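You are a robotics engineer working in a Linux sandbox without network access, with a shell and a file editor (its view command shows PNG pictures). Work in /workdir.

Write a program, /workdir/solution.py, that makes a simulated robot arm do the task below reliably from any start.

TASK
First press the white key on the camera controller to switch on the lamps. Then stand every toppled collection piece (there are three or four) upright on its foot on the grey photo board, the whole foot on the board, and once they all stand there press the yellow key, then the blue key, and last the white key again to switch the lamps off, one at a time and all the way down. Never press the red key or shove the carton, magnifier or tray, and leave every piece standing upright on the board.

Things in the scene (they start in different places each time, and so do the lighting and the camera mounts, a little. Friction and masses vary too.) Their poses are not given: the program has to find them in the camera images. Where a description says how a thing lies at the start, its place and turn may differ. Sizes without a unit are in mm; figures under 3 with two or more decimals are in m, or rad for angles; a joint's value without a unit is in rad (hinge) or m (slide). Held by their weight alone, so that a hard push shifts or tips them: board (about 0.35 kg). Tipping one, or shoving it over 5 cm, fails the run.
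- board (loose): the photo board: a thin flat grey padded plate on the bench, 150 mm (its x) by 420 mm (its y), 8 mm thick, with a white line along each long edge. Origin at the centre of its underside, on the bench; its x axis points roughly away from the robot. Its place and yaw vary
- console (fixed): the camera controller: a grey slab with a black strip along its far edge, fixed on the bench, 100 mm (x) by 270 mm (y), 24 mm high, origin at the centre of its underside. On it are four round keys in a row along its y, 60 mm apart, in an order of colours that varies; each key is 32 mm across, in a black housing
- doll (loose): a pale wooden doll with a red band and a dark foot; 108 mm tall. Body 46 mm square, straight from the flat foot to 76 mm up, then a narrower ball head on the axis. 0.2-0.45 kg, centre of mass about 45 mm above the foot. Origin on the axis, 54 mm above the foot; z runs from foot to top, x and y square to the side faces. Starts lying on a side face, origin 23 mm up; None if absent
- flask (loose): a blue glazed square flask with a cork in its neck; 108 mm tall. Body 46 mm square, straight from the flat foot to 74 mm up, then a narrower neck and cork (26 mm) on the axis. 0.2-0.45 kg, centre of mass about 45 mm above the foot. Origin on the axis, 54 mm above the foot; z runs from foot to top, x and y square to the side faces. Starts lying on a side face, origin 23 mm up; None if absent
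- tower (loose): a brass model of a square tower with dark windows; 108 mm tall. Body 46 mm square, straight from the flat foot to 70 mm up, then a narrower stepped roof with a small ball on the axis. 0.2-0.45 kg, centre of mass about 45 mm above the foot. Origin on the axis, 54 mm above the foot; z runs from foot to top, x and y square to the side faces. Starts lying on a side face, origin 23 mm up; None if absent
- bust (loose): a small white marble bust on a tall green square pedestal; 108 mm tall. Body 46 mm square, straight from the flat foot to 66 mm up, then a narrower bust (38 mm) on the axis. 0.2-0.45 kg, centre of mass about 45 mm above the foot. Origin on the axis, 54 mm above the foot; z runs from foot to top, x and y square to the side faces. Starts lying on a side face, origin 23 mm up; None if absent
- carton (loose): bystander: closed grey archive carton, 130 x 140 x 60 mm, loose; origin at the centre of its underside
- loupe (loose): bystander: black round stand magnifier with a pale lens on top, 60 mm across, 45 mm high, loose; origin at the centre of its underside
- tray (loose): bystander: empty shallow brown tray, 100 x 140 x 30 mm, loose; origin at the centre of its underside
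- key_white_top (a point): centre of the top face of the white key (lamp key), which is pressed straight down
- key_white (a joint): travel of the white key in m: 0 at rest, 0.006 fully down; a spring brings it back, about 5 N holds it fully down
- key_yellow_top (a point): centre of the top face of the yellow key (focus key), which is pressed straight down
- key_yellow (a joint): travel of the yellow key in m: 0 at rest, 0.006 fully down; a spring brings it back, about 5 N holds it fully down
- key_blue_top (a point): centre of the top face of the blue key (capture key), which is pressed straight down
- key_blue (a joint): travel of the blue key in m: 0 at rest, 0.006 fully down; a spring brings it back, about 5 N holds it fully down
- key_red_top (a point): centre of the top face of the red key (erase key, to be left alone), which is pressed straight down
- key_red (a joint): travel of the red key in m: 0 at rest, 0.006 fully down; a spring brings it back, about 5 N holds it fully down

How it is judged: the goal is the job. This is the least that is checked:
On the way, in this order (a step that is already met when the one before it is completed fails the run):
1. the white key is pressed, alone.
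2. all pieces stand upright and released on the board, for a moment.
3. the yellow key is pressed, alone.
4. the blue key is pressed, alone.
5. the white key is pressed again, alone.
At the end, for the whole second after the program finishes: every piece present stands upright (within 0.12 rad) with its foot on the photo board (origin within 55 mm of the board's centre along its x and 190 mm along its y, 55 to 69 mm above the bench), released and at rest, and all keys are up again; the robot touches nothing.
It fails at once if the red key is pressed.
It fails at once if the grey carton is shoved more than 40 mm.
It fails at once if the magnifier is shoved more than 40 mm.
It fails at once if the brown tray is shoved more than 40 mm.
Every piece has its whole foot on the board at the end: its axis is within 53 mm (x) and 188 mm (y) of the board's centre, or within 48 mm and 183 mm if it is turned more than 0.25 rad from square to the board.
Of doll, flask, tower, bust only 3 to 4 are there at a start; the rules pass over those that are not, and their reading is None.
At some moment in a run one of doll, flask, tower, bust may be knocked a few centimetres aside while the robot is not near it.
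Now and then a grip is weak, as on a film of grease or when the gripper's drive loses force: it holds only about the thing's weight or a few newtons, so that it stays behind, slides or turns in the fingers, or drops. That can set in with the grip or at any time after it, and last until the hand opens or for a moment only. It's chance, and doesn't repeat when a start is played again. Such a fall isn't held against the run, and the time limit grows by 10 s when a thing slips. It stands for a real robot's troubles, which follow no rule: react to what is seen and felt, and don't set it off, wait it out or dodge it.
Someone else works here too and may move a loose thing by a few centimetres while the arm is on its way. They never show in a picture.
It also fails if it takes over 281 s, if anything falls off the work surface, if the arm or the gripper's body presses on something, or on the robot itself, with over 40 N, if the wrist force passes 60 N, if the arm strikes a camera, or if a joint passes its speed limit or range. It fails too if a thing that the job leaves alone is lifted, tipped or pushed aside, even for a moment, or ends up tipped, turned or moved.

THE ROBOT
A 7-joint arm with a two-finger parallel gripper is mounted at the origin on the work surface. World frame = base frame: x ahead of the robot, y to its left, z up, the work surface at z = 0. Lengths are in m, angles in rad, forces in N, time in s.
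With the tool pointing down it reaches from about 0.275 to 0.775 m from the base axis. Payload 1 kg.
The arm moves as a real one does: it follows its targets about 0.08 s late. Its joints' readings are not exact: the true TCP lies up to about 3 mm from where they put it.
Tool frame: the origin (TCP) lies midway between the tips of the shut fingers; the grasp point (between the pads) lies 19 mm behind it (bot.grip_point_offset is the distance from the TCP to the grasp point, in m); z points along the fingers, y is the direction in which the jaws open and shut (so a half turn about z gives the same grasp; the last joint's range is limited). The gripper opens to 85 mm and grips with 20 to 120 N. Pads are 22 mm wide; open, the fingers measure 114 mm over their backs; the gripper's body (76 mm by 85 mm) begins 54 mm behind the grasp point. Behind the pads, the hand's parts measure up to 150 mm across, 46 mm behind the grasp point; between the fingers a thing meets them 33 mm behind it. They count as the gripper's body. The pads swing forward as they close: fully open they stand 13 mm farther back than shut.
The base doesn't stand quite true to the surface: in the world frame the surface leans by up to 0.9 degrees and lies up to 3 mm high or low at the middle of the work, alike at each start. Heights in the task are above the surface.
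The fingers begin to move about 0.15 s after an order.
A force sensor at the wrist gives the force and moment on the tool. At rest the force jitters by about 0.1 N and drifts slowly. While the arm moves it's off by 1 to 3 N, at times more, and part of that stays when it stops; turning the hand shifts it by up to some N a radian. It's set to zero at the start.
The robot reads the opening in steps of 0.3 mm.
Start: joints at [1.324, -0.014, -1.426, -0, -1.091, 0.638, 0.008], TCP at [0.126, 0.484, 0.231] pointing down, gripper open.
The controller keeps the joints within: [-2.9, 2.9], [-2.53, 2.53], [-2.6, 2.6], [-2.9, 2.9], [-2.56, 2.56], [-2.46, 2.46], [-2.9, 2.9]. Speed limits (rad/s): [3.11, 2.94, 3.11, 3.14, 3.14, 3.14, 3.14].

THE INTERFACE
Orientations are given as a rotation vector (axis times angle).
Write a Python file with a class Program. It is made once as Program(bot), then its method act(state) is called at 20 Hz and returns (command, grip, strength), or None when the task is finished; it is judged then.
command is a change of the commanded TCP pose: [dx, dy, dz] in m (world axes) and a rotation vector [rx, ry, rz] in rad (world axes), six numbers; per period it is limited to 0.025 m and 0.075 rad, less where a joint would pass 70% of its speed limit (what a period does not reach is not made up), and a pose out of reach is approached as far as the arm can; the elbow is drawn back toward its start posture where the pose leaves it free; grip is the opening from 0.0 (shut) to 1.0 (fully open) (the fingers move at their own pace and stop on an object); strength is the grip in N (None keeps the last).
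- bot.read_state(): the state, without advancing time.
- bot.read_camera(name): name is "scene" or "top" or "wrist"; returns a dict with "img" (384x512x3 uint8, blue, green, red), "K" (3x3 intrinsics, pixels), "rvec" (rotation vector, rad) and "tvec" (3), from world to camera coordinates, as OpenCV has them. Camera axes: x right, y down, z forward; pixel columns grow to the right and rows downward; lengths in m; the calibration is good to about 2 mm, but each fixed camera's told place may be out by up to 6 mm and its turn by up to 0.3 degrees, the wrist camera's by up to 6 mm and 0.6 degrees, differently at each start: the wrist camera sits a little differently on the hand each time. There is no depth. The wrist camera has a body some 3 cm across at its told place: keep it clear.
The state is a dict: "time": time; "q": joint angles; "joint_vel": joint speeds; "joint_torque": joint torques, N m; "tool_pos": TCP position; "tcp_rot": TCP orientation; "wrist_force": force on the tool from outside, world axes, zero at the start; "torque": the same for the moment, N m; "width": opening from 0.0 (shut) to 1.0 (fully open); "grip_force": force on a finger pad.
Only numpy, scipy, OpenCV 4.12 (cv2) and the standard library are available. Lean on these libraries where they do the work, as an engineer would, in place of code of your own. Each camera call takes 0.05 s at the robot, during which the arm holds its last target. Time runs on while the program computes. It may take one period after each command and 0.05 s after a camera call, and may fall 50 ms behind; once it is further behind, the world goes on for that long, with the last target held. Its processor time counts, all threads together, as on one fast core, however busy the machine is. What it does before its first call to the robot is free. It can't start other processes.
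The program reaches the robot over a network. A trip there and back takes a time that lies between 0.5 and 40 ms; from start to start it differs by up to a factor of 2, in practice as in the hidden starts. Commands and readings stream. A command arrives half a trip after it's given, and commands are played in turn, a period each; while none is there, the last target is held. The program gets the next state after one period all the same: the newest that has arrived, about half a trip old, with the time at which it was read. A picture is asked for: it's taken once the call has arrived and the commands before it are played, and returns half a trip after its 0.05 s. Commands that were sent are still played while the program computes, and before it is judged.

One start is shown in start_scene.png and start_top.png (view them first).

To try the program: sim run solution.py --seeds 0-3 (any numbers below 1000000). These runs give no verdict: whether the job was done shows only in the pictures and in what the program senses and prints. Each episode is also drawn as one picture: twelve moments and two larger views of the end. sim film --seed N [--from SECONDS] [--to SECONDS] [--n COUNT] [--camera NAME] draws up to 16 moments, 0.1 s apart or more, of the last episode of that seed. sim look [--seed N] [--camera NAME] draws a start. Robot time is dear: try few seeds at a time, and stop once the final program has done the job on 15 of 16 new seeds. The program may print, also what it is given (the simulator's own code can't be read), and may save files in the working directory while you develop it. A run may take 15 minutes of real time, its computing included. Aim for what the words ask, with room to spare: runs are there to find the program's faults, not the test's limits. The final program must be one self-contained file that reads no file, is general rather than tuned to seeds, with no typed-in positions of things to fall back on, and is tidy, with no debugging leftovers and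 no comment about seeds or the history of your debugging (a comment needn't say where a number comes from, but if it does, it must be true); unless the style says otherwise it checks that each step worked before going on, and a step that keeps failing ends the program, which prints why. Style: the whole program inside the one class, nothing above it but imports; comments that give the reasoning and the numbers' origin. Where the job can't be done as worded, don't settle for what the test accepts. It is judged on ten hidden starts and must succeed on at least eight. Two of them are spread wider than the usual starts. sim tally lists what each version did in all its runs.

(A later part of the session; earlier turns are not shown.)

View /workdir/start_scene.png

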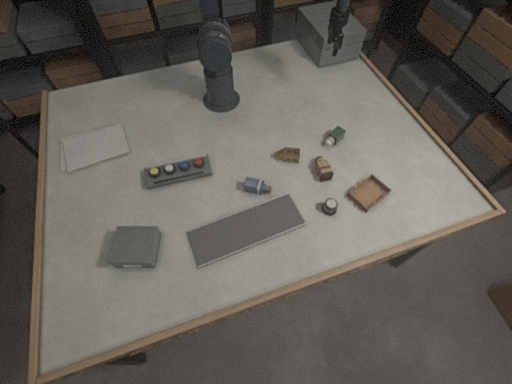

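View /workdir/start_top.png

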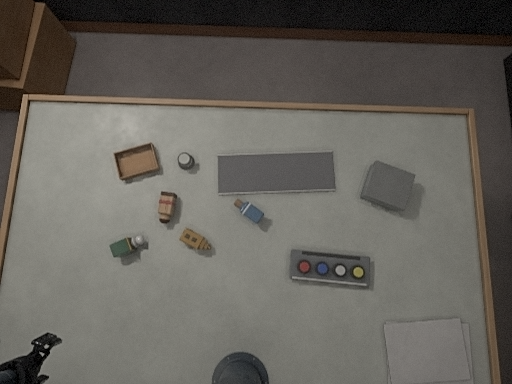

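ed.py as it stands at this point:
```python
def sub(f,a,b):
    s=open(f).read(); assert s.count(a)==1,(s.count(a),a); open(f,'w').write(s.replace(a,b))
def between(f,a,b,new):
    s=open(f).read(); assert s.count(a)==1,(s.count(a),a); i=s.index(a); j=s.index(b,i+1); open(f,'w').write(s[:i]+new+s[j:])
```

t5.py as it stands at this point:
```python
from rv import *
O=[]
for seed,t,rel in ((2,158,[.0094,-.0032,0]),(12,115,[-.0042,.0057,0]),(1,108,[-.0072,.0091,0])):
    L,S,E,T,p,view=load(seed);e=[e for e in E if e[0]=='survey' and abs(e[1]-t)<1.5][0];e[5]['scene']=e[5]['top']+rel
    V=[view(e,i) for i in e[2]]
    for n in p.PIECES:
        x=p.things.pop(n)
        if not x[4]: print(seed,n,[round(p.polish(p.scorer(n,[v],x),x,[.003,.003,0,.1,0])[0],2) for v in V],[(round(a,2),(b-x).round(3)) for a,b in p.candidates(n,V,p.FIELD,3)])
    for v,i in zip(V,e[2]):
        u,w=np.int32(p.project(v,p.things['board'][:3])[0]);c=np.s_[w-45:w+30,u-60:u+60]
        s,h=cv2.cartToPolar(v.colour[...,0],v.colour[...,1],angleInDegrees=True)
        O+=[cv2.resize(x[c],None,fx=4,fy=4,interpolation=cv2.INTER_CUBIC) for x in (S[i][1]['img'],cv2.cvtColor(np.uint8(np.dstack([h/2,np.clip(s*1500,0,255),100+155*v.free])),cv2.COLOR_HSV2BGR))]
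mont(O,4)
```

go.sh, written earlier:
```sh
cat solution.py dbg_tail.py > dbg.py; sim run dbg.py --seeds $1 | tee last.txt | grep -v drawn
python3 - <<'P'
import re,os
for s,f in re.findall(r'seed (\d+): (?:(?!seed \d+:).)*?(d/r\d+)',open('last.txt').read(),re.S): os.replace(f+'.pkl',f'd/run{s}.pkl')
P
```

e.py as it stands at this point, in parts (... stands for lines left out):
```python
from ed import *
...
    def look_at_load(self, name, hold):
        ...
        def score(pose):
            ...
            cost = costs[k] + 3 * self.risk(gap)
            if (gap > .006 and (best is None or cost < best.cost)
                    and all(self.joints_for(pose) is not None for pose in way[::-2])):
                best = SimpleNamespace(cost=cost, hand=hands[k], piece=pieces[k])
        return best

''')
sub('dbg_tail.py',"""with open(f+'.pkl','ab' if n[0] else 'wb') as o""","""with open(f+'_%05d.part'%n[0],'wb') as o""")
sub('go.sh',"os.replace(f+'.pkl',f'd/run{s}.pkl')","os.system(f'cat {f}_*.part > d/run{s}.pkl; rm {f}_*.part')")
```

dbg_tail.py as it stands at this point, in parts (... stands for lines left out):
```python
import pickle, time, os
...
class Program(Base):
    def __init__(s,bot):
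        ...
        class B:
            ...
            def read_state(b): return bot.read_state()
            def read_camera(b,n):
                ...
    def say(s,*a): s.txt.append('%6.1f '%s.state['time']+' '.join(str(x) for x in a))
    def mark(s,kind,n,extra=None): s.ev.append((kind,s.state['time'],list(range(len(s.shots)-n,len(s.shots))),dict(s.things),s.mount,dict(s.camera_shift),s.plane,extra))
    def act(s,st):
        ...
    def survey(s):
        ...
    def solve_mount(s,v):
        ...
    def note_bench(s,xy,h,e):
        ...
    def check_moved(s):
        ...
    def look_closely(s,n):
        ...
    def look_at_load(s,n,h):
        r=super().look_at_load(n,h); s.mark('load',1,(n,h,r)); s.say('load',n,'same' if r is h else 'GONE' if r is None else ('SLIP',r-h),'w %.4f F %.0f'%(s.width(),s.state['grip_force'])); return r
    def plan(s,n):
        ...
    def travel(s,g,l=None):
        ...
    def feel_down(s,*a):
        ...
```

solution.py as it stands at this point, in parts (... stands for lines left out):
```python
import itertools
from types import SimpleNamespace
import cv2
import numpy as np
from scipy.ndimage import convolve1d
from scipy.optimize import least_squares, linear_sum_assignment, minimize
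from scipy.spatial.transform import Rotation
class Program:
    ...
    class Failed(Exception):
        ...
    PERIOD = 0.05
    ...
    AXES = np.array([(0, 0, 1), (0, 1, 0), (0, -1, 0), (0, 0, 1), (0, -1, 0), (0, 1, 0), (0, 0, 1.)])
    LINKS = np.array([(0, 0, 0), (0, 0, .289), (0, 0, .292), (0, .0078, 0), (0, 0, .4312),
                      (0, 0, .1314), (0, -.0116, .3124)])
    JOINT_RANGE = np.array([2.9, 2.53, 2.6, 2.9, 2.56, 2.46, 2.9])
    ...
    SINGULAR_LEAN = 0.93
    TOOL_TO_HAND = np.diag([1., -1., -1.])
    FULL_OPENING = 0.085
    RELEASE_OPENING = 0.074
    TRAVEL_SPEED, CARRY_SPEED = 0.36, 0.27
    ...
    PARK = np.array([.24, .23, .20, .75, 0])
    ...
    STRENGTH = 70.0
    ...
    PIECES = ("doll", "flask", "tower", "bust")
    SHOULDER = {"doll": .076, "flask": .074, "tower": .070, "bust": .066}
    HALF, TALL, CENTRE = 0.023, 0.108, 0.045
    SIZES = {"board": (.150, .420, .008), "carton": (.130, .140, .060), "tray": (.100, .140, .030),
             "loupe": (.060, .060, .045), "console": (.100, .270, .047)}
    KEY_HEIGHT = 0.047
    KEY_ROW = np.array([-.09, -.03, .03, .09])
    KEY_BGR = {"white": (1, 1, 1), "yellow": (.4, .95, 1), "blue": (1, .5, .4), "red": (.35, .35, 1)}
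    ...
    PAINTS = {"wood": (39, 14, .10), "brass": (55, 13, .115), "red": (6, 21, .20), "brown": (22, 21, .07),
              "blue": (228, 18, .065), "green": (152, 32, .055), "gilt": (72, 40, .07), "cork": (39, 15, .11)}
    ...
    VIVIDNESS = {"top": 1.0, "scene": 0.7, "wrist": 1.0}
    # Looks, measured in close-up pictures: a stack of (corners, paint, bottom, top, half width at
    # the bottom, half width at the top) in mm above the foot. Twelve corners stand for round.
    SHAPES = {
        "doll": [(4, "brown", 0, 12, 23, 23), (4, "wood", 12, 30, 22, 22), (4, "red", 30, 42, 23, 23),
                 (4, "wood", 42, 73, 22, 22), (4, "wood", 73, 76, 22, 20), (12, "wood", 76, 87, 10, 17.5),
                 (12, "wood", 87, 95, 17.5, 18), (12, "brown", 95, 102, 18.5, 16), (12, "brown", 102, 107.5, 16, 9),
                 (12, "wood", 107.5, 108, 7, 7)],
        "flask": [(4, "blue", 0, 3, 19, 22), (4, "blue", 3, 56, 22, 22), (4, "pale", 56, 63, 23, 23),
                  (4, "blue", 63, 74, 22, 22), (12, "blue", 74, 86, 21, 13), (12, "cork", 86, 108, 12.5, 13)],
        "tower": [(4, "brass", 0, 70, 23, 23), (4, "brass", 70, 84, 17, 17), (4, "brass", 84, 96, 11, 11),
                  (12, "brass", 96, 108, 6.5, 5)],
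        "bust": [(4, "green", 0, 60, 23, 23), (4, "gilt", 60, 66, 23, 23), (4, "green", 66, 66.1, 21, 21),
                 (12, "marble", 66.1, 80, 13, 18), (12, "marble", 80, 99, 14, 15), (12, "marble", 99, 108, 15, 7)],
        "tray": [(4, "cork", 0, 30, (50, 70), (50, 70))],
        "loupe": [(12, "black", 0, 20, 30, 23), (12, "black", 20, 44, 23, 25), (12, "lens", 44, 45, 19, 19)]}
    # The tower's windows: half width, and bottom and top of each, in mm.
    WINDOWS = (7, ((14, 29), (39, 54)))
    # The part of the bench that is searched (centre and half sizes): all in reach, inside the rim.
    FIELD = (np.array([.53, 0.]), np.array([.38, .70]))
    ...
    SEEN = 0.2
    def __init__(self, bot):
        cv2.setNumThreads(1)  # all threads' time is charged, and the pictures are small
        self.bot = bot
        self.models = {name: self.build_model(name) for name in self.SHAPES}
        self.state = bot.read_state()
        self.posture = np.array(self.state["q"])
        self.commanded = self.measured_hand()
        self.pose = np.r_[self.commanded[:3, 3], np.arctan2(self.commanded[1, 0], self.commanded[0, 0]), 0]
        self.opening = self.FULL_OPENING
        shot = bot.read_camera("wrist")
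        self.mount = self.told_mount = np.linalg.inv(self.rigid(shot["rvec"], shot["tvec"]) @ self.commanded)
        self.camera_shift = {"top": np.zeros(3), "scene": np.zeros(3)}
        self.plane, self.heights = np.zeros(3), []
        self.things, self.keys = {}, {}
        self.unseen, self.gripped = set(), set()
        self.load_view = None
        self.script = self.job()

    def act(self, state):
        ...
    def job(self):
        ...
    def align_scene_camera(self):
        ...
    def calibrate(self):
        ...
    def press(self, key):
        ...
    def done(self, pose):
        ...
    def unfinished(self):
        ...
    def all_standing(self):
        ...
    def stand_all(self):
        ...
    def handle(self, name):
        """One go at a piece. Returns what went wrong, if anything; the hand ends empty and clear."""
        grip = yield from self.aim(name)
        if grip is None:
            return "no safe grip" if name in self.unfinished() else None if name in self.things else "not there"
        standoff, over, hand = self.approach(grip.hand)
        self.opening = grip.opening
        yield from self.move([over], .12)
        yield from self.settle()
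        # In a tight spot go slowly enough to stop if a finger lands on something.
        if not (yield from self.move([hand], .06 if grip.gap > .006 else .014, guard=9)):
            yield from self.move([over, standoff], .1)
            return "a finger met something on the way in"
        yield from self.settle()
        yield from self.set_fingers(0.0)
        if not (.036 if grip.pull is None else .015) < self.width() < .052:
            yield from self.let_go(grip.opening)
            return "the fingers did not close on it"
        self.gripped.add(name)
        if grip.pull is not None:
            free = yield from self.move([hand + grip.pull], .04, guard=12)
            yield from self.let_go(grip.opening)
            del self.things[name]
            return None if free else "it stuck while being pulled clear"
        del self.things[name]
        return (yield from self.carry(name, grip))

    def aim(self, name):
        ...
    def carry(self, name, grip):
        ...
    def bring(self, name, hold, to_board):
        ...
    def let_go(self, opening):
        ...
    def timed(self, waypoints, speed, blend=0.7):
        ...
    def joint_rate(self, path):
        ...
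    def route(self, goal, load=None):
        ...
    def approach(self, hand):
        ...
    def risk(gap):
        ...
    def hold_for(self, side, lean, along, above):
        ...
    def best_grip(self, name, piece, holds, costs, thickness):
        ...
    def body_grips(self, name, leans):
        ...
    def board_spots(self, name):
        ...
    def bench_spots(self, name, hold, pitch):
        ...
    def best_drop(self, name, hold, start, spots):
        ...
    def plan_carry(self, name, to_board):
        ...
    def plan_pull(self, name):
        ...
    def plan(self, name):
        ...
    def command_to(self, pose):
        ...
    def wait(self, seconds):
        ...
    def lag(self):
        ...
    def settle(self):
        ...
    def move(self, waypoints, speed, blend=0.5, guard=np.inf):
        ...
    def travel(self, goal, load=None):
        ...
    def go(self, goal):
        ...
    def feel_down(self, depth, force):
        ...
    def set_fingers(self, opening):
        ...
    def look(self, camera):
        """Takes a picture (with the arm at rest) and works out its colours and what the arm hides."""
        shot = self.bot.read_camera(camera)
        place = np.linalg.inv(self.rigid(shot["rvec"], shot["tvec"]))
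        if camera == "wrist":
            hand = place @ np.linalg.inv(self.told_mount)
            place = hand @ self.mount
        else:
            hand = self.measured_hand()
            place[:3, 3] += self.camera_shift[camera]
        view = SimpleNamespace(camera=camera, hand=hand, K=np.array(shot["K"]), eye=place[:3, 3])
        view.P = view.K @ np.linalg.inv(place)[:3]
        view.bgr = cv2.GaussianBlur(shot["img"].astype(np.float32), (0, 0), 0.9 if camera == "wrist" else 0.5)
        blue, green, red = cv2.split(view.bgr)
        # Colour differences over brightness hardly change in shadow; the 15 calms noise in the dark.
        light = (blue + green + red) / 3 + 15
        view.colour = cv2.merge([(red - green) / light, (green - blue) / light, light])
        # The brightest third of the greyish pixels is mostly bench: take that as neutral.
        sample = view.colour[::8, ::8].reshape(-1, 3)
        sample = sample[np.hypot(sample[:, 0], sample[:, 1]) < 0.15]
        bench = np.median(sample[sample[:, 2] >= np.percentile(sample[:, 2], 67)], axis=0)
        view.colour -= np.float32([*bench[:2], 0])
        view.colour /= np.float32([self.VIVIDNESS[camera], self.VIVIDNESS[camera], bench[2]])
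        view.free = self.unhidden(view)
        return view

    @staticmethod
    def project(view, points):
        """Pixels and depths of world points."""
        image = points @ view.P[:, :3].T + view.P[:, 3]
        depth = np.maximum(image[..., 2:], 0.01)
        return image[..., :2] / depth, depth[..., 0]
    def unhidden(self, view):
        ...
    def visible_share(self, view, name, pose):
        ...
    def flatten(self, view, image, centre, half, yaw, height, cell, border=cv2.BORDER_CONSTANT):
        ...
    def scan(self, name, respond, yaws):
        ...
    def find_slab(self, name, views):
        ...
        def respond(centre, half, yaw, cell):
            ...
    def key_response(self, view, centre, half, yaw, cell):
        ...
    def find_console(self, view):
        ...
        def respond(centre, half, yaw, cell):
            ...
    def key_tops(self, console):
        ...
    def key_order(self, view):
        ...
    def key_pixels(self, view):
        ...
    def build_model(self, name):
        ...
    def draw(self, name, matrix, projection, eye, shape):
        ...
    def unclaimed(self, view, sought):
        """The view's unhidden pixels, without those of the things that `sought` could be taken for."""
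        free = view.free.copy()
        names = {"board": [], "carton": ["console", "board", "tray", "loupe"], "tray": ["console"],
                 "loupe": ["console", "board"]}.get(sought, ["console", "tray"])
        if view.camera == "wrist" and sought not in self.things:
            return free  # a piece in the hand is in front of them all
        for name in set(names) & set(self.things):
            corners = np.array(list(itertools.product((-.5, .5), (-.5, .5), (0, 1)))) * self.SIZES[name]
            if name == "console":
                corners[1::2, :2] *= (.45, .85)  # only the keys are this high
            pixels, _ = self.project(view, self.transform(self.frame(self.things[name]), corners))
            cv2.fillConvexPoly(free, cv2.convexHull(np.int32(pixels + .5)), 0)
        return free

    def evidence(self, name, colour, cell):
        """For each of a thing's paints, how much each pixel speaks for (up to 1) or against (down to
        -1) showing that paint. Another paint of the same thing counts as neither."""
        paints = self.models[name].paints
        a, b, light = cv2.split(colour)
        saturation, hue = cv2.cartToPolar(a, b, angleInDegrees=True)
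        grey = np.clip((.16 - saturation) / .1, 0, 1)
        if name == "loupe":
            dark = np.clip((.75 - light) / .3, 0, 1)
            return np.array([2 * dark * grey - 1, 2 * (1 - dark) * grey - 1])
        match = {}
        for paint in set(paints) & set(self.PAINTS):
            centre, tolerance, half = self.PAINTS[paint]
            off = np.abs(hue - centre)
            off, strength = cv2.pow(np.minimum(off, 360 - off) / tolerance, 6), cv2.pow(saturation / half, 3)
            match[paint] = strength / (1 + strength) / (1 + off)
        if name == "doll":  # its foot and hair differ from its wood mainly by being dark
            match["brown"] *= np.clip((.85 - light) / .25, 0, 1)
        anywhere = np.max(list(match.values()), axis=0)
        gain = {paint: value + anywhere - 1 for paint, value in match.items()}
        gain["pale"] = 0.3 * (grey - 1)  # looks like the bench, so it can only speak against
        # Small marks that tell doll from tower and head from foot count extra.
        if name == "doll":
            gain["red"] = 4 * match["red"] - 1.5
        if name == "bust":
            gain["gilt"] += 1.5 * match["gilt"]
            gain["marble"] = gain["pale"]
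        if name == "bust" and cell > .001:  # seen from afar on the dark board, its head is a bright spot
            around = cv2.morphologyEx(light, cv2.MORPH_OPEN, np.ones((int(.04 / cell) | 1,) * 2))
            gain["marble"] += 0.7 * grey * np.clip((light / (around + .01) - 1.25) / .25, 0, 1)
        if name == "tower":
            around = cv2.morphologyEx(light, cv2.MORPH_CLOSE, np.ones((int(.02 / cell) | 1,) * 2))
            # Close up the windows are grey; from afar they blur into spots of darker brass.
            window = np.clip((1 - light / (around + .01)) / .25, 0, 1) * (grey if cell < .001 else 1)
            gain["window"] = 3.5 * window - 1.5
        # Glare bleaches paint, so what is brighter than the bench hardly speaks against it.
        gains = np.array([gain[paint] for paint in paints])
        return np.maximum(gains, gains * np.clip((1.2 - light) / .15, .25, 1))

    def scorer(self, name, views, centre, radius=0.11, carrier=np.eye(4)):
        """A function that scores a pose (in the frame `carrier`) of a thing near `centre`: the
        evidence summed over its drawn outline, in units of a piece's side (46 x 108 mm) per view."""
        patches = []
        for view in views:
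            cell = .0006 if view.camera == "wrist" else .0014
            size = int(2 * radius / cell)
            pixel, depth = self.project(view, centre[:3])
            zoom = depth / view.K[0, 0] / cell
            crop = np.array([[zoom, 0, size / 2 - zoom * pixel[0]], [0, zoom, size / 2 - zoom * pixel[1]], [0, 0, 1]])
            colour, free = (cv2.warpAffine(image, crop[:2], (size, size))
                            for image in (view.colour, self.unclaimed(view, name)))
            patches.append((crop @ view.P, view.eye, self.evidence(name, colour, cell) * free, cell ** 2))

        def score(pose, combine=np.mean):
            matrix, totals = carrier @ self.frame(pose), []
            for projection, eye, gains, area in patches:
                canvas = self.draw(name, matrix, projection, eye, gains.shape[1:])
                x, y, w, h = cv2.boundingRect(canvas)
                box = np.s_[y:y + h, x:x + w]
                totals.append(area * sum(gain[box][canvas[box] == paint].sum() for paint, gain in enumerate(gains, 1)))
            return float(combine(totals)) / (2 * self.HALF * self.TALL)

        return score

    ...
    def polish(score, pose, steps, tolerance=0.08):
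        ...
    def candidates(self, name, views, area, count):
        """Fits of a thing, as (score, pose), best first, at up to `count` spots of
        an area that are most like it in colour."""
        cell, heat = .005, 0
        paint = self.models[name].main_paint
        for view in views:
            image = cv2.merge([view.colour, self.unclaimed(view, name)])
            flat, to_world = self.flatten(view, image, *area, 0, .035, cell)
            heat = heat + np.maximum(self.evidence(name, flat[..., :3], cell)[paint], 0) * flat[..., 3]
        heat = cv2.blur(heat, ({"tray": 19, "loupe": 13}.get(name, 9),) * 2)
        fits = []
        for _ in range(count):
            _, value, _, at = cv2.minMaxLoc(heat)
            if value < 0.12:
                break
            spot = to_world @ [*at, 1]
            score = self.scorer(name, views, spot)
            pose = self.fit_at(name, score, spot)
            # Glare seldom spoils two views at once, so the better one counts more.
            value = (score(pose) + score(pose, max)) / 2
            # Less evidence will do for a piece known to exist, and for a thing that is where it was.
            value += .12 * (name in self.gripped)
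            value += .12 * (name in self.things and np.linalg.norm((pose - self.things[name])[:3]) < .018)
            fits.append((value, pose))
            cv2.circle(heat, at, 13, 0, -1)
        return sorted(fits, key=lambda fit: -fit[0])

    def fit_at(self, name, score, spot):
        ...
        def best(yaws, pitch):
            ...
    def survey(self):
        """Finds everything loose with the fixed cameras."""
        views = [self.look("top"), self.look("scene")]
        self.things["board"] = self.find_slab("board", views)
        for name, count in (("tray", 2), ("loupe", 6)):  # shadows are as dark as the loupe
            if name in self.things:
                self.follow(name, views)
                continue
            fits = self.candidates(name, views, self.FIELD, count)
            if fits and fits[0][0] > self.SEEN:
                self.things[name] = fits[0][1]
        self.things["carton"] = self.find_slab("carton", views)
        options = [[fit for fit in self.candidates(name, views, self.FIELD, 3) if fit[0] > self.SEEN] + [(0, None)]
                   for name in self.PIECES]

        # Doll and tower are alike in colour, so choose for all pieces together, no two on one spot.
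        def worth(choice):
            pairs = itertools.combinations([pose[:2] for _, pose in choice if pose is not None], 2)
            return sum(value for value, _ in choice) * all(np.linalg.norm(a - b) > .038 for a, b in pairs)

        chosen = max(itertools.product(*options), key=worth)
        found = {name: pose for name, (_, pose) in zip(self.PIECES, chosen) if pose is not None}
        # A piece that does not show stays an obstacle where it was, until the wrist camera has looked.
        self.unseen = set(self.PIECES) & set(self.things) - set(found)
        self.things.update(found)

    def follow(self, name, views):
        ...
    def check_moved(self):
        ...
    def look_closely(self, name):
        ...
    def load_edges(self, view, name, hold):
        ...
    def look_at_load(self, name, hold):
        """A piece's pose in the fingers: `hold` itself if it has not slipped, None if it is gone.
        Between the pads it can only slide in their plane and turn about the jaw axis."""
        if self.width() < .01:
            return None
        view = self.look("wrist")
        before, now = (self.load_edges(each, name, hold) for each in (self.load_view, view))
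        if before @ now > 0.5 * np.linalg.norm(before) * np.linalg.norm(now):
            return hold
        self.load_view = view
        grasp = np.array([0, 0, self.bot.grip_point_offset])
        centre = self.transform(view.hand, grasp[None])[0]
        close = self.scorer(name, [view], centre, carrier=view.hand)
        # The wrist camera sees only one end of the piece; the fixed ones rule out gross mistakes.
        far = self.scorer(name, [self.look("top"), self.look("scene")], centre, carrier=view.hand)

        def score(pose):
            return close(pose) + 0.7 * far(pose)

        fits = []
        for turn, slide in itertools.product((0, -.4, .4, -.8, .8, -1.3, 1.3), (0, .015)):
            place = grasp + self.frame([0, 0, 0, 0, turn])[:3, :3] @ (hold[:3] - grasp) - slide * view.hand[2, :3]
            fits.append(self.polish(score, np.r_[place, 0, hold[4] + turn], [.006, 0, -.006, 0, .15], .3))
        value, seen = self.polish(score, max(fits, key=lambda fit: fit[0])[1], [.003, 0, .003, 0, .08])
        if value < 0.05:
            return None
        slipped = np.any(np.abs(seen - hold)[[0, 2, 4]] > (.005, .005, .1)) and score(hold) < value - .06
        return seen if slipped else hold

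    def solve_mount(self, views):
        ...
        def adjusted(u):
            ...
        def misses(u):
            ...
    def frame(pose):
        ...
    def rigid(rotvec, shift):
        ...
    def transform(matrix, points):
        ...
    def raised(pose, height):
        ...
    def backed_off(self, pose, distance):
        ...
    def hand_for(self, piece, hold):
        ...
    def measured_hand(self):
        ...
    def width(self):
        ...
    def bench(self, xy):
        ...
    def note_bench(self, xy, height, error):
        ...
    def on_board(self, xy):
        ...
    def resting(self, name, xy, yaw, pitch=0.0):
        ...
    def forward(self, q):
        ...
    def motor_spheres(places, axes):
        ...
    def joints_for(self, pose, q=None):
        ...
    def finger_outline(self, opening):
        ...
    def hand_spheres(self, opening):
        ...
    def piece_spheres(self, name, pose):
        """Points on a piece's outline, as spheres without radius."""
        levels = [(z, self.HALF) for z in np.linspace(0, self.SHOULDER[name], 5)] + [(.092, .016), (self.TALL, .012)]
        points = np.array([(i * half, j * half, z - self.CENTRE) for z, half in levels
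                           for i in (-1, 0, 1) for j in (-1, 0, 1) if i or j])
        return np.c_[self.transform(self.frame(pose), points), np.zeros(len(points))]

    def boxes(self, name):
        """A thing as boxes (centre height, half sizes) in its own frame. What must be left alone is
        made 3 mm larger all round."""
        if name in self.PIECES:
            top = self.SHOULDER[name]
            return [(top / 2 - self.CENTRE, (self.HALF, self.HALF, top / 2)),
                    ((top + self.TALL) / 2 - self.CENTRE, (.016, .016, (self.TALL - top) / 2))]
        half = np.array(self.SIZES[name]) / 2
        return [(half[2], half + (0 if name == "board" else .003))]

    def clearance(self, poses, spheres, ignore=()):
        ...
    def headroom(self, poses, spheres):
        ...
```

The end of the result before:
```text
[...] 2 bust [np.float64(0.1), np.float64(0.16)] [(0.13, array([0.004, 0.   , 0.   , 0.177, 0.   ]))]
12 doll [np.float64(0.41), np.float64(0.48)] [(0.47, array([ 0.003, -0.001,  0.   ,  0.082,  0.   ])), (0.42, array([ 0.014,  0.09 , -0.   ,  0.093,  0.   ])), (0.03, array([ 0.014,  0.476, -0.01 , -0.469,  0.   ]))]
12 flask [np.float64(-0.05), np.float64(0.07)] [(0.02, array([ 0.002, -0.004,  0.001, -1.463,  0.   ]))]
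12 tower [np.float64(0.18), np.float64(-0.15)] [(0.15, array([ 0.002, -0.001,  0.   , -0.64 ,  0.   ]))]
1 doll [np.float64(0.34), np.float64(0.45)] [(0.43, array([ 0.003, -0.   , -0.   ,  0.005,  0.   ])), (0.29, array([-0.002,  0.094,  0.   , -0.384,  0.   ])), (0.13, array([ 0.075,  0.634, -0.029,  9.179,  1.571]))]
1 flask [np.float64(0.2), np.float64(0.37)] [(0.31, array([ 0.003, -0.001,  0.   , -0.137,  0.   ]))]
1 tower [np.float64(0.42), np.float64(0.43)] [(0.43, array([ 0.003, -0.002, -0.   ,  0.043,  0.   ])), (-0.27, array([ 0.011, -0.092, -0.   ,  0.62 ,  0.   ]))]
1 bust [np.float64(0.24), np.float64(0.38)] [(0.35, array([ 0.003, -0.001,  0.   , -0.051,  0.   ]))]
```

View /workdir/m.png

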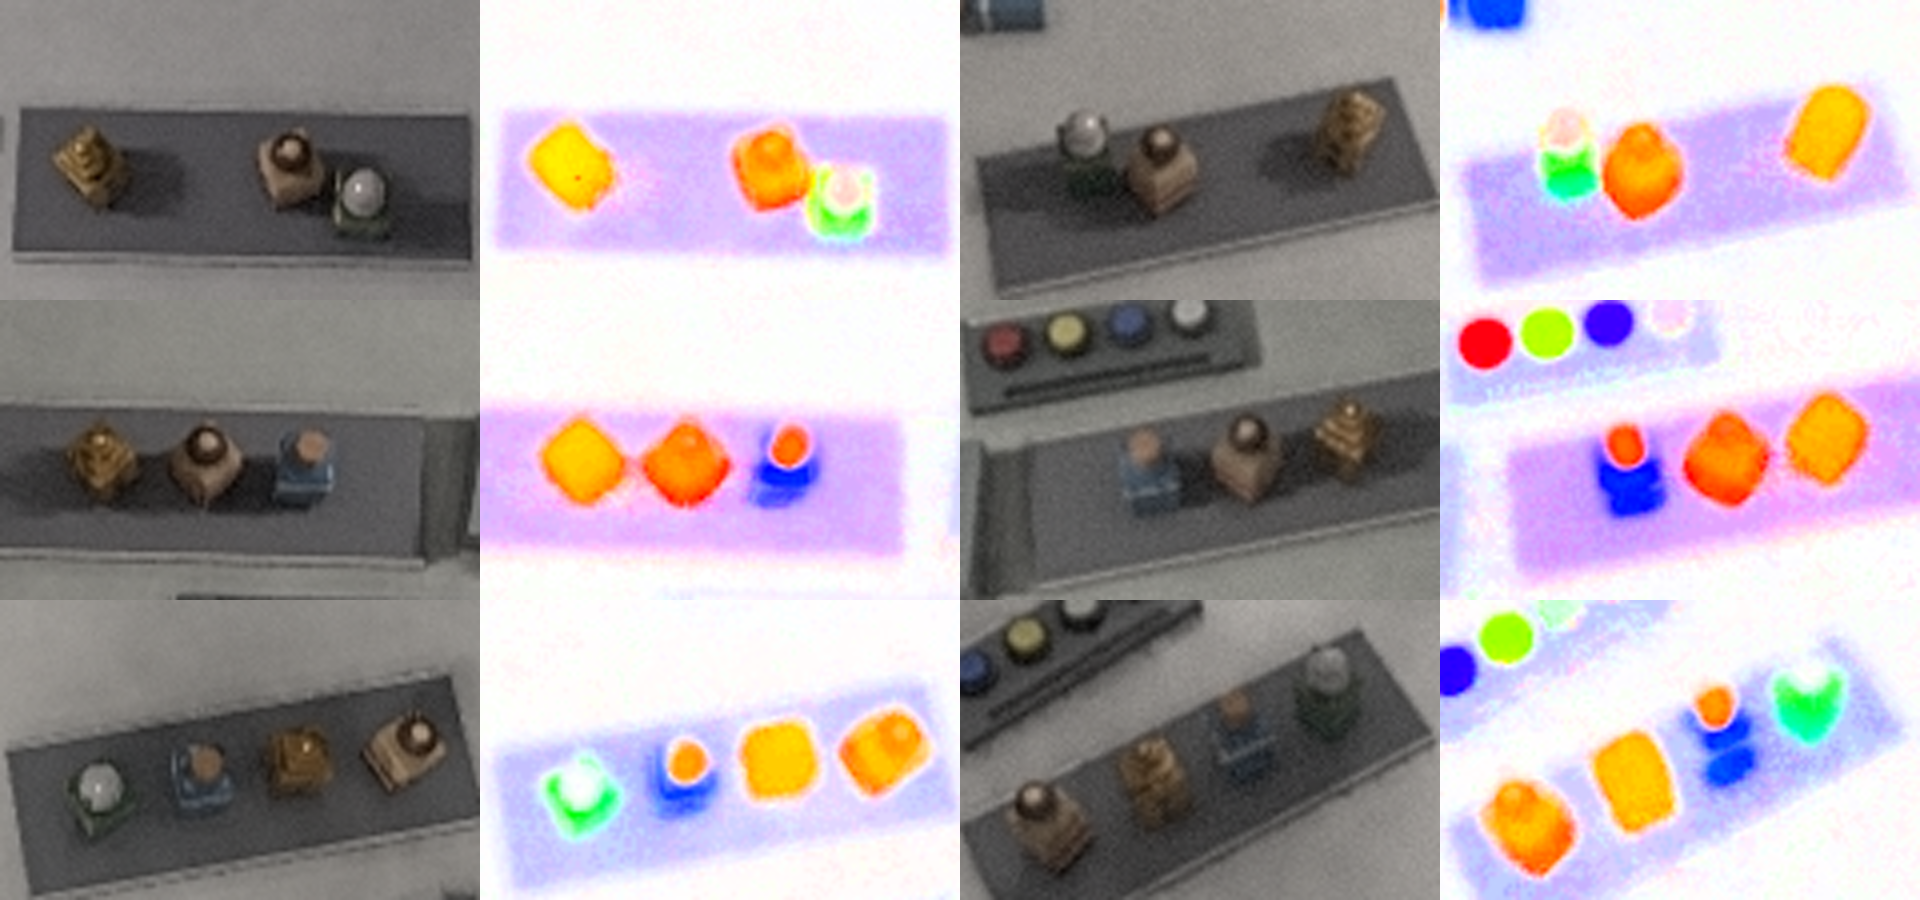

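```bash
cd /workdir; cat > e.py <<'E'
from ed import *
f='solution.py'
sub(f,'''        view.free = self.unhidden(view)
''','''        view.free = self.unhidden(view)
        # From afar the board's tint bleeds into the pieces on it, so take it out before judging paint.
        view.paint = view.colour.copy()
        if camera != "wrist" and "board" in self.things:
            board = cv2.fillConvexPoly(0 * view.free, self.box_outline(view, "board"), 1)
            if np.any(board * view.free):
                tint = np.median(view.colour[board * view.free > 0][:, :2], axis=0)
                view.paint[..., :2] -= cv2.GaussianBlur(board, (0, 0), 1)[..., None] * tint
''')
between(f,'            corners = np.array(list(itertools.product((-.5','    def evidence','''            cv2.fillConvexPoly(free, self.box_outline(view, name), 0)
        return free

    def box_outline(self, view, name):
        corners = np.array(list(itertools.product((-.5, .5), (-.5, .5), (0, 1)))) * self.SIZES[name]
        if name == "console":
            corners[1::2, :2] *= (.45, .85)  # only the keys are this high
        pixels, _ = self.project(view, self.transform(self.frame(self.things[name]), corners))
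        return cv2.convexHull(np.int32(pixels + .5))

''')
sub(f,'for image in (view.colour, self','for image in (view.paint, self')
sub(f,'cv2.merge([view.colour, self.unc','cv2.merge([view.paint, self.unc')
sub(f,'''            off = np.abs(hue - centre)
''','''            half *= 1 if close else .8  # from afar, blur thins the colours
            off = np.abs(hue - centre)
''')
sub(f,'''        paints = self.models[name].paints
''','''        paints, close = self.models[name].paints, cell < .001
''')
sub(f,'and cell > .001:','and not close:');sub(f,'grey if cell < .001 else','grey if close else')
sub(f,'''        if before @ now > 0.5 * np.linalg.norm(before) * np.linalg.norm(now):''','''        # Unmoved, a piece correlates by over 0.4 seen from its head and over 0.6 seen from its side.
        if before @ now > (0.38 if hold[4] > 0 else 0.56) * np.linalg.norm(before) * np.linalg.norm(now):''')
sub(f,'(4, "blue", 0, 3, 19, 22), (4, "blue", 3, 56, 22, 22)','(4, "blue", 0, 3, 18.5, 21.3), (4, "blue", 3, 56, 21.3, 21.3)')
sub(f,'(4, "blue", 63, 74, 22, 22)','(4, "blue", 63, 74, 21.3, 21.3)')
sub(f,'(4, "green", 66, 66.1, 21, 21)','(4, "green", 66, 66.1, 22.3, 22.3)')
sub(f,'(12, "marble", 80, 99, 14, 15), (12, "marble", 99, 108, 15, 7)]','(12, "marble", 80, 97, 13, 15),\n                 (12, "marble", 97, 108, 15, 7)]')
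E
python3 e.py; python3 t5.py;  python3 t4.py 1 2 12 | grep -E "standing.*\(|flask -|bust 0"|cut -c1-170; python3 off.py | grep tray; python3 pl.py | cut -c1-190
```

```text
2 doll [np.float64(0.34), np.float64(0.54)] [(0.5, array([ 0.007,  0.004, -0.   , -0.038,  0.   ])), (0.0, array([ 0.027,  0.178, -0.   ,  0.028,  0.   ])), (-0.38, array([-0.252, -0.127, -0.008, -0.433,  0.   ]))]
2 tower [np.float64(0.6), np.float64(0.68)] [(0.69, array([ 0.007,  0.003, -0.   , -0.001,  0.   ])), (0.67, array([ 0.006,  0.003, -0.   , -0.024,  0.   ])), (0.04, array([-0.019, -0.178,  0.   , -0.237,  0.   ]))]
2 bust [np.float64(0.16), np.float64(0.23)] [(0.21, array([0.005, 0.   , 0.   , 0.129, 0.   ]))]
12 doll [np.float64(0.46), np.float64(0.6)] [(0.58, array([ 0.004, -0.002,  0.   ,  0.05 ,  0.   ])), (0.38, array([-0.006,  0.021, -0.022,  4.288,  1.571])), (0.31, array([ 0.01 ,  0.093, -0.   , -0.15 ,  0.   ]))]
12 flask [np.float64(0.24), np.float64(0.31)] [(0.3, array([ 0.002, -0.005,  0.001, -1.032,  0.   ]))]
12 tower [np.float64(0.55), np.float64(0.41)] [(0.53, array([ 0.003, -0.001,  0.   , -0.727,  0.   ])), (0.38, array([ 0.007,  0.02 , -0.022,  3.018,  1.571]))]
1 doll [np.float64(0.38), np.float64(0.55)] [(0.52, array([ 0.003, -0.   , -0.   ,  0.026,  0.   ])), (0.3, array([-0.001,  0.095,  0.   , -0.293,  0.   ])), (0.16, array([ 0.076,  0.634, -0.029,  9.197,  1.571]))]
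1 flask [np.float64(0.24), np.float64(0.38)] [(0.34, array([ 0.002,  0.   ,  0.   , -0.217,  0.   ]))]
1 tower [np.float64(0.55), np.float64(0.55)] [(0.58, array([ 0.003, -0.002, -0.   ,  0.056,  0.   ])), (0.55, array([ 0.003, -0.002, -0.   ,  0.06 ,  0.   ])), (-0.06, array([ 0.004, -0.097, -0.   ,  0.357,  0.   ]))]
1 bust [np.float64(0.25), np.float64(0.38)] [(0.35, array([ 0.004, -0.001, -0.   , -0.1  ,  0.   ]))]
  standing 40 {'doll': [(0.49, 0)]}
  standing 68 {'doll': [(0.49, 0)], 'tower': [(0.66, 0)]}
  standing 90 {'doll': [(0.49, 0)], 'flask': [(0.31, 0)], 'tower': [(0.65, 0)]}
1 97.2 bust 0.95 [1.0, 0.35, 0.04, -0.33, 0.11, -0.03] 0.08 0.16 [ 0.0017 -0.0051 -0.0927]
1 100.4 bust 0.95 [0.61, 0.48, 0.21, -0.3, 0.02, 0.02] 0.09 0.18 [ 0.0042 -0.0021 -0.0773]
1 103.3 bust 0.95 [0.59, 0.47, 0.19, -0.3, 0.05, 0.01] 0.09 0.18 [ 0.0052 -0.001  -0.096 ]
  standing 108 {'doll': [(0.52, 0)], 'flask': [(0.34, 0)], 'tower': [(0.56, 0)], 'bust': [(0.34, 0)]}
  standing 116 {'doll': [(0.49, 0)], 'flask': [(0.37, 0)], 'tower': [(0.57, 0)], 'bust': [(0.36, 0)]}
  standing 122 {'doll': [(0.5, 0)], 'flask': [(0.35, 0)], 'tower': [(0.63, 0)], 'bust': [(0.39, 0)]}
  standing 129 {'doll': [(0.52, 0)], 'flask': [(0.36, 0)], 'tower': [(0.59, 0)], 'bust': [(0.39, 0)]}
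2 27.7 flask -1.07 [1.0, 0.51, -0.08, -0.53, 0.33, 0.02] 0.56 0.58 [-0.0012 -0.0088 -0.2434]
2 31.6 flask -1.07 [0.73, 0.43, -0.07, -0.5, 0.4, -0.08] 0.56 0.57 [-0.0013 -0.0092 -0.2454]
2 32.7 flask -1.07 [0.76, 0.47, -0.03, -0.5, 0.4, -0.08] 0.56 0.57 [-0.0005 -0.0073 -0.2154]
2 35.5 flask -1.07 [0.9, 0.51, -0.07, -0.55, 0.38, -0.04] 0.56 0.58 [-0.0008 -0.0067 -0.1866]
2 36.7 flask -1.07 [0.9, 0.51, -0.07, -0.55, 0.4, -0.06] 0.56 0.58 [-0.0011 -0.0072 -0.1905]
2 39.5 flask -1.07 [0.9, 0.52, -0.05, -0.54, 0.39, -0.04] 0.56 0.58 [-0.     -0.0059 -0.2301]
2 53.2 bust 0.81 [1.0, 0.33, -0.03, -0.26, 0.09, 0.03] 0.09 0.12 [0.0014 0.0037 0.0029]
2 56.2 bust 0.81 [0.52, 0.34, 0.0, -0.2, 0.18, -0.02] 0.07 0.11 [ 0.0021  0.0016 -0.0769]
2 59.3 bust 0.81 [0.51, 0.29, 0.02, -0.17, 0.16, 0.01] 0.07 0.11 [ 0.0021  0.0016 -0.0769]
  standing 64 {'bust': [(0.2, 0)]}
  standing 89 {'bust': [(0.2, 0)]}
  standing 111 {'doll': [(0.53, 0)], 'bust': [(0.21, 0)]}
2 121.6 flask -0.97 [1.0, 0.54, -0.15, -0.6, 0.5, -0.1] 0.57 0.59 [0.0008 0.0045 0.038 ]
2 123.4 flask -0.97 [0.86, 0.58, 0.01, -0.57, 0.5, -0.11] 0.57 0.59 [ 0.0013 -0.0063 -0.3328]
2 126.4 flask -0.97 [0.86, 0.61, 0.04, -0.58, 0.52, -0.12] 0.56 0.59 [ 0.0014 -0.0061 -0.3378]
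  standing 132 {'doll': [(0.53, 0)], 'bust': [(0.2, 0)]}
  standing 138 {'doll': [(0.54, 0)], 'bust': [(0.18, 0)]}
  standing 158 {'doll': [(0.51, 0)], 'tower': [(0.66, 0)], 'bust': [(0.21, 0)]}
  standing 176 {'doll': [(0.53, 0)], 'tower': [(0.68, 0)], 'bust': [(0.2, 0)]}
  standing 44 {'doll': [(0.51, 0)]}
12 52.5 flask -0.81 [1.0, 0.52, 0.01, -0.45, 0.25, 0.06] 0.53 0.54 [-0.0005 -0.0023 -0.0573]
12 55.3 flask -0.81 [0.76, 0.41, -0.07, -0.35, 0.17, 0.05] 0.52 0.52 [-0.0006 -0.0049 -0.1004]
12 56.6 flask -0.81 [0.77, 0.45, -0.01, -0.37, 0.18, 0.03] 0.52 0.53 [-0.0004 -0.0025 -0.0695]
12 59.2 flask -0.81 [0.65, 0.36, -0.04, -0.31, 0.08, 0.09] 0.53 0.54 [-0.0008 -0.0032 -0.0727]
  standing 64 {'doll': [(0.51, 0)], 'flask': [(0.33, 0)]}
  standing 93 {'doll': [(0.54, 0)], 'flask': [(0.32, 0)]}
  standing 115 {'doll': [(0.58, 0)], 'flask': [(0.31, 0)], 'tower': [(0.52, 0)]}
  standing 143 {'doll': [(0.57, 0)], 'flask': [(0.32, 0)], 'tower': [(0.57, 0)]}
12 151.6 bust 0.67 [1.0, 0.31, -0.06, -0.28, -0.02, 0.06] 0.07 0.1 [0.0009 0.0032 0.0033]
tray [2.76, 2.43] loupe [0.41, 0.17, -0.02, -0.12, -0.14] doll [0.77, 0.77, 0.15] flask [0.5, 0.49] tower [0.92, 0.9, -0.06] bust [0.58] t 1.0687997341156006
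tray [2.41, 2.22] loupe [0.32, 0.11, 0.11, -0.07, -0.13] doll [-0.28, -0.44] flask [0.47, 0.46] tower [0.98, 0.97, 0.96] bust [0.59] t 1.0026636123657227
tray [2.58, 2.31] loupe [0.43, 0.28, 0.27, 0.27, 0.04, 0.0] doll [0.81, 0.81, 0.0] flask [-0.07, -0.08] tower [0.9, 0.9, 0.89] bust [0.71] t 0.9993381500244141
tray [2.41, 2.3] loupe [0.35, 0.02] doll [0.92, 0.92, -0.66] flask [0.64, -0.13, -0.17] tower [-0.19] bust [0.61] t 0.8981833457946777
tray [2.71, 2.46] loupe [0.38, 0.21, 0.14, 0.09, 0.05] doll [1.08, 1.08, 0.34] flask [0.6, 0.59] tower [0.95, 0.93] bust [0.76] t 0.9479110240936279
tray [2.62, 2.36] loupe [0.35, 0.09, 0.09, 0.06, 0.03, 0.0] doll [0.95, 0.94, -0.2] flask [0.66, 0.65] tower [1.05, 1.05, -0.12] bust [0.75] t 0.9665830135345459
tray [2.62, 2.33] loupe [0.38, 0.15, 0.12, 0.07] doll [0.83, 0.83, 0.0] flask [0.57, 0.29, 0.24] tower [0.83, 0.82] bust [0.73] t 0.9856653213500977
tray [2.34, 2.07] loupe [0.41, 0.16, -0.08, -0.14, -0.15, -0.2] doll [0.83, 0.83, -0.64] flask [0.71, 0.71] tower [0.8, 0.79, -0.29] bust [0.66] t 0.9925358295440674
tray [2.46, 2.18] loupe [0.39, 0.19, 0.09, 0.02, 0.02, -0.11] doll [0.94, 0.93, 0.0] flask [0.61, 0.61, 0.08] tower [0.93, 0.92, 0.04] bust [0.77] t 1.0464305877685547
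tray [2.74, 2.51] loupe [0.43, 0.28, 0.27, 0.04, 0.03, -0.13] doll [1.06, 1.04, 0.0] flask [0.7, 0.21, 0.18] tower [1.04, 1.03, 1.0] bust [0.66] t 1.093998908996582
tray [2.69, 2.4] loupe [0.41, 0.07, -0.33] doll [0.8, 0.79, -0.47] flask [0.67, 0.65] tower [] bust [0.71] t 0.9131767749786377
--- ['doll', 'flask', 'tower', 'bust']
3.0 2.1 2.1 
doll True cost 3.7 gap 0.0150 op 0.076 [0.52 0.46 0.01 2.   0.62] [ 0.65 -0.3   0.05  0.53 -0.95] -0.135 [1.85, 3.95, 2.75] t 0.11 0.43 0.07
tower True cost 4.6 gap 0.0150 op 0.076 [ 0.62  0.15  0.02 -0.64 -0.76] [ 0.63 -0.22  0.05  1.71  0.81] -0.045 [2.45, 5.35, 2.25] t 0.09 0.60 0.06
flask True cost 8.3 gap 0.0091 op 0.068 [ 0.42  0.12  0.02 -0.44  0.38] [ 0.62 -0.13  0.05 -1.04 -1.19] 0.045 [1.65, 3.0, 3.25] t 0.06 0.52 0.07
bust True cost 7.8 gap 0.0150 op 0.076 [0.42 0.03 0.01 0.03 0.62] [ 0.61 -0.05  0.05 -1.04 -0.95] 0.135 [1.6, 2.9, 2.7] t 0.01 0.24 0.08
--- ['flask', 'tower', 'bust']
3.8 2.1 2.1 
tower True cost 2.2 gap 0.0150 op 0.076 [ 0.52  0.    0.01 -1.99 -0.62] [ 0.67 -0.28  0.05 -2.85  0.95] -0.135 [2.85, 2.5, 3.5] t 0.06 0.65 0.06
bust True cost 4.5 gap 0.0150 op 0.076 [ 0.53  0.33  0.02 -2.27  0.76] [ 0.66 -0.2   0.05 -1.67 -0.81] -0.045 [3.05, 3.0, 2.65] t 0.04 0.42 0.06
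flask True cost 5.8 gap 0.0150 op 0.076 [ 0.62  0.24  0.02 -1.61  0.76] [ 0.67 -0.11  0.05 -1.67 -0.81] 0.045 [2.6, 2.3, 2.65] t 0.02 0.43 0.06
--- ['doll', 'tower', 'bust']
3.9 2.15 2.1 
doll True cost 2.3 gap 0.0150 op 0.076 [0.48 0.07 0.01 1.76 0.62] [ 0.69 -0.25  0.05  0.48 -0.95] -0.135 [1.6, 2.75, 2.55] t 0.07 0.81 0.05
bust True cost 4.8 gap 0.0150 op 0.076 [ 0.48  0.28  0.02 -0.08 -0.76] [ 0.67 -0.17  0.05  1.66  0.81] -0.045 [2.45, 5.8, 2.3] t 0.05 0.68 0.06
tower True cost 5.7 gap 0.0150 op 0.076 [ 0.61  0.19  0.01 -0.69  0.62] [ 0.67 -0.08  0.05 -1.09 -0.95] 0.045 [1.9, 2.35, 2.75] t 0.03 0.40 0.06
--- ['doll', 'flask', 'bust']
3.05 2.0 2.0 
doll True cost 2.1 gap 0.0150 op 0.076 [ 0.57  0.12  0.02 -0.68 -0.76] [ 0.71 -0.1   0.05 -1.65  0.81] -0.135 [2.45, 2.55, 2.75] t 0.05 0.47 0.06
bust True cost 4.5 gap 0.0150 op 0.076 [0.4  0.16 0.01 0.34 0.62] [ 0.72 -0.02  0.05 -0.87 -0.95] -0.045 [1.5, 2.95, 2.8] t 0.03 0.13 0.06
flask True cost 7.2 gap 0.0150 op 0.076 [0.5  0.3  0.01 0.87 0.62] [ 0.72  0.07  0.05 -1.26 -0.95] 0.045 [2.0, 3.35, 2.65] t 0.01 0.15 0.07
--- ['doll', 'flask', 'tower', 'bust']
2.95 2.05 2.0 
doll True cost 3.5 gap 0.0150 op 0.076 [ 0.46  0.5   0.02  0.11 -0.76] [ 0.69 -0.22  0.05  1.48  0.81] -0.135 [2.25, 5.05, 2.4] t 0.19 0.59 0.06
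flask True cost 3.9 gap 0.0150 op 0.076 [ 0.55  0.11  0.02  0.85 -0.76] [ 0.7  -0.13  0.05  1.48  0.81] -0.045 [2.15, 2.4, 2.3] t 0.17 0.53 0.06
tower True cost 11.3 gap 0.0078 op 0.062 [ 0.55  0.28  0.02 -0.4   0.5 ] [ 0.71 -0.03  0.03 -0.88 -1.07] 0.045 [1.7, 2.35, 3.25] t 0.14 0.71 0.06
bust True cost 10.2 gap 0.0080 op 0.062 [ 0.62  0.33  0.01 -0.66  0.5 ] [ 0.72  0.05  0.05 -1.27 -1.07] 0.135 [1.9, 2.4, 2.9] t 0.04 0.46 0.08
--- ['doll', 'flask', 'tower', 'bust']
3.55 1.95 1.95 
flask True cost 3.0 gap 0.0150 op 0.076 [ 0.47  0.44  0.01 -0.49  0.5 ] [ 0.68 -0.15  0.05 -0.91 -1.07] -0.135 [1.75, 3.3, 3.35] t 0.10 0.46 0.07
bust True cost 5.0 gap 0.0150 op 0.076 [ 0.43  0.05  0.02 -1.28 -0.76] [ 0.68 -0.06  0.05  1.44  0.81] -0.045 [2.6, 4.7, 2.15] t 0.08 0.52 0.07
tower True cost 5.9 gap 0.0150 op 0.076 [ 0.48  0.25  0.02 -1.67  0.76] [ 0.69  0.03  0.05 -1.7  -0.81] 0.045 [2.65, 2.45, 3.05] t 0.05 0.48 0.06
doll True cost 9.1 gap 0.0150 op 0.076 [0.59 0.26 0.01 0.95 0.38] [ 0.71  0.12  0.05 -0.91 -1.19] 0.135 [1.8, 4.1, 3.15] t 0.03 0.27 0.09
--- ['doll', 'flask', 'tower', 'bust']
3.45 2.05 2.05 
flask True cost 3.1 gap 0.0150 op 0.076 [ 0.51  0.26  0.02 -0.78 -0.76] [ 0.66 -0.21  0.05  1.66  0.81] -0.135 [2.5, 5.05, 2.3] t 0.10 0.69 0.07
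doll True cost 3.3 gap 0.0150 op 0.076 [ 0.45 -0.04  0.01  1.45 -0.62] [ 0.66 -0.12  0.05  1.66  0.95] -0.045 [2.95, 2.3, 2.15] t 0.07 0.55 0.06
tower True cost 7.0 gap 0.0134 op 0.076 [ 0.65  0.29  0.02 -0.71 -0.76] [ 0.65 -0.03  0.05  1.66  0.81] 0.045 [2.35, 4.2, 2.0] t 0.04 0.64 0.07
bust True cost 9.1 gap 0.0150 op 0.076 [0.41 0.43 0.01 0.95 0.5 ] [ 0.65  0.06  0.05 -0.7  -1.07] 0.135 [1.85, 3.55, 3.05] t 0.01 0.17 0.08
--- ['doll', 'flask', 'tower', 'bust']
3.35 2.05 2.05 
flask True cost 3.0 gap 0.0150 op 0.076 [ 0.45  0.46  0.02 -2.06  0.76] [ 0.65 -0.33  0.05 -1.6  -0.81] -0.135 [2.9, 4.05, 2.6] t 0.08 0.54 0.06
tower True cost 5.2 gap 0.0150 op 0.076 [ 0.46  0.02  0.01 -0.28 -0.5 ] [ 0.65 -0.24  0.05  1.54  1.07] -0.045 [1.6, 3.6, 2.35] t 0.06 0.49 0.06
doll True cost 7.3 gap 0.0133 op 0.076 [ 0.6   0.32  0.02 -0.74 -0.76] [ 0.66 -0.15  0.05  1.54  0.81] 0.045 [2.4, 4.4, 2.2] t 0.04 0.57 0.06
bust True cost 8.8 gap 0.0150 op 0.076 [ 0.43  0.22  0.01  0.37 -0.5 ] [ 0.66 -0.06  0.05  1.54  1.07] 0.135 [1.25, 2.7, 2.1] t 0.01 0.26 0.07
--- ['doll', 'flask', 'tower', 'bust']
3.4 2.1 2.1 
doll True cost 2.0 gap 0.0150 op 0.076 [ 0.55  0.17  0.01  1.38 -0.62] [ 0.65 -0.34  0.05  1.44  0.95] -0.135 [2.25, 2.85, 2.55] t 0.10 0.47 0.05
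flask True cost 4.3 gap 0.0150 op 0.076 [0.49 0.03 0.01 0.06 0.62] [ 0.66 -0.25  0.05 -1.31 -0.95] -0.045 [1.75, 2.9, 2.85] t 0.07 0.12 0.06
bust True cost 7.9 gap 0.0150 op 0.076 [ 0.51  0.39  0.01 -1.49 -0.62] [ 0.67 -0.16  0.05  1.44  0.95] 0.045 [2.7, 4.2, 2.25] t 0.06 0.50 0.07
tower True cost 9.4 gap 0.0150 op 0.076 [0.48 0.29 0.01 1.9  0.62] [ 0.69 -0.07  0.05 -0.91 -0.95] 0.135 [1.7, 5.4, 2.8] t 0.02 0.66 0.08
--- ['doll', 'flask', 'tower', 'bust']
3.25 2.2 2.15 
flask True cost 2.2 gap 0.0150 op 0.076 [ 0.54  0.04  0.01 -1.38  0.38] [ 0.65 -0.19  0.05 -1.32 -1.19] -0.135 [2.35, 2.35, 3.3] t 0.20 0.49 0.06
doll True cost 6.6 gap 0.0080 op 0.062 [ 0.61  0.31  0.01 -1.84  0.38] [ 0.66 -0.1   0.05 -1.71 -1.19] -0.045 [2.7, 2.35, 3.25] t 0.17 0.51 0.06
tower True cost 6.9 gap 0.0150 op 0.076 [0.52 0.25 0.01 1.36 0.62] [ 0.68 -0.01  0.05 -0.93 -0.95] 0.045 [1.65, 4.1, 2.75] t 0.09 0.59 0.07
bust True cost 8.0 gap 0.0150 op 0.076 [ 0.46  0.18  0.01 -0.53  0.62] [ 0.69  0.08  0.05 -0.53 -0.95] 0.135 [1.8, 2.3, 2.95] t 0.02 0.55 0.07
--- ['doll', 'flask', 'bust']
3.35 2.1 2.05 
flask True cost 1.9 gap 0.0150 op 0.076 [0.45 0.14 0.01 0.25 0.62] [ 0.64 -0.12  0.05  0.65 -0.95] -0.135 [1.55, 3.0, 2.35] t 0.05 0.11 0.05
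bust True cost 6.1 gap 0.0142 op 0.076 [0.46 0.41 0.01 0.98 0.5 ] [ 0.64 -0.05  0.05 -1.32 -1.07] -0.045 [1.9, 3.5, 2.9] t 0.04 0.09 0.06
doll True cost 7.0 gap 0.0150 op 0.076 [0.52 0.33 0.01 1.2  0.62] [ 0.66  0.04  0.05 -0.93 -0.95] 0.045 [1.9, 3.7, 2.7] t 0.02 0.41 0.07
```

```bash
cd /workdir; cat > e.py <<'E'
from ed import *
f='solution.py'
between(f,'        def worth(choice):','        found = {name','''        def possible(choice):
            poses = [pose for _, pose in choice if pose is not None]
            return not any(self.overlap(a, b) for a, b in itertools.combinations(poses, 2))

        choices = sorted(itertools.product(*options), key=lambda choice: -sum(value for value, _ in choice))
        chosen = next(filter(possible, choices))
''')
sub(f,'''    def boxes(self''','''    def overlap(self, first, second):
        """Whether two poses of pieces share space: each is taken as three undersize discs on its axis."""
        axis, radii = np.outer([-.024, .005, .045], [0, 0, 1]), np.array([.018, .018, .008])
        a, b = (self.transform(self.frame(pose), axis)[:, :2] for pose in (first, second))
        return np.any(np.linalg.norm(a[:, None] - b, axis=2) < radii[:, None] + radii)

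    def boxes(self''')
sub(f,'''            del self.things[name]
            return False
''','''            self.refuted[name] = self.things.pop(name)
            return False
''')
sub(f,'''            fits.append((value, pose))
''','''            # More is needed where the wrist camera has already looked in vain.
            value -= .25 * (name in self.refuted and np.linalg.norm((pose - self.refuted[name])[:2]) < .025)
            fits.append((value, pose))
''')
sub(f,'''        self.things, self.keys = {}, {}
        self.unseen, self.gripped = set(), set()
        self.load_view = None
''','''        self.things = {}  # poses by name; a piece is left out while it is in the hand
        self.keys = {}  # place in the row by colour
        self.gripped = set()  # pieces that have been felt, so surely exist
        self.unseen = set()  # pieces whose pose is only remembered
        self.refuted = {}  # where a close look did not find a piece
        self.load_view = None  # wrist picture of the held piece when its hold was last known
''')
sub(f,'''        def score(pose):
            return close(pose) + 0.7 * far(pose)''','''        def score(pose):  # where the pictures leave the turn open, take it to be small
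            return close(pose) + 0.7 * far(pose) - 0.1 * min(abs(pose[4] - hold[4]), .35)''')
sub('dbg_tail.py',"r=super().look_at_load(n,h); s.mark('load',1,(n,h,r))","k=len(s.shots); r=super().look_at_load(n,h); s.mark('load',len(s.shots)-k,(n,h,r))")
E
python3 e.py; bash go.sh 2,12,20,21
```

```text
seed 2: ran (201.54 s, 31.51 s of it while the program computed)
  peaks (forces smoothed over 0.04 s; joint_speed as a share of its limit): {'wrist_N': 18.47, 'joint_speed': 0.52}; upsets: ['doll was moved 19 mm at 22.0 s', 'bust knocked at 61.1 s']
  printed:
    d/r62663121
    94 s, doll: lost hold of it
    Stopped at 200 s: six tries did not stand up the doll
seed 12: ran (126.38 s, 11.57 s of it while the program computed)
  peaks (forces smoothed over 0.04 s; joint_speed as a share of its limit): {'wrist_N': 17.47, 'joint_speed': 0.52}; upsets: ['flask knocked at 15.7 s']
  printed:
    d/r61155731
    40 s, doll: it slipped in the fingers and was set down as it hung
    Done at 125 s: 4 pieces stand on the board.
seed 20: ran (118.77 s, 9.72 s of it while the program computed)
  peaks (forces smoothed over 0.04 s; joint_speed as a share of its limit): {'wrist_N': 14.57, 'joint_speed': 0.52}; upsets: ['doll was moved 26 mm at 21.1 s']
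  printed:
    d/r63116727
    Done at 117 s: 3 pieces stand on the board.
seed 21: ran (107.13 s, 8.74 s of it while the program computed)
  peaks (forces smoothed over 0.04 s; joint_speed as a share of its limit): {'wrist_N': 15.55, 'joint_speed': 0.53}; upsets: ['doll knocked at 41.8 s']
  printed:
    d/r61891825
    Done at 105 s: 3 pieces stand on the board.
4 run
```

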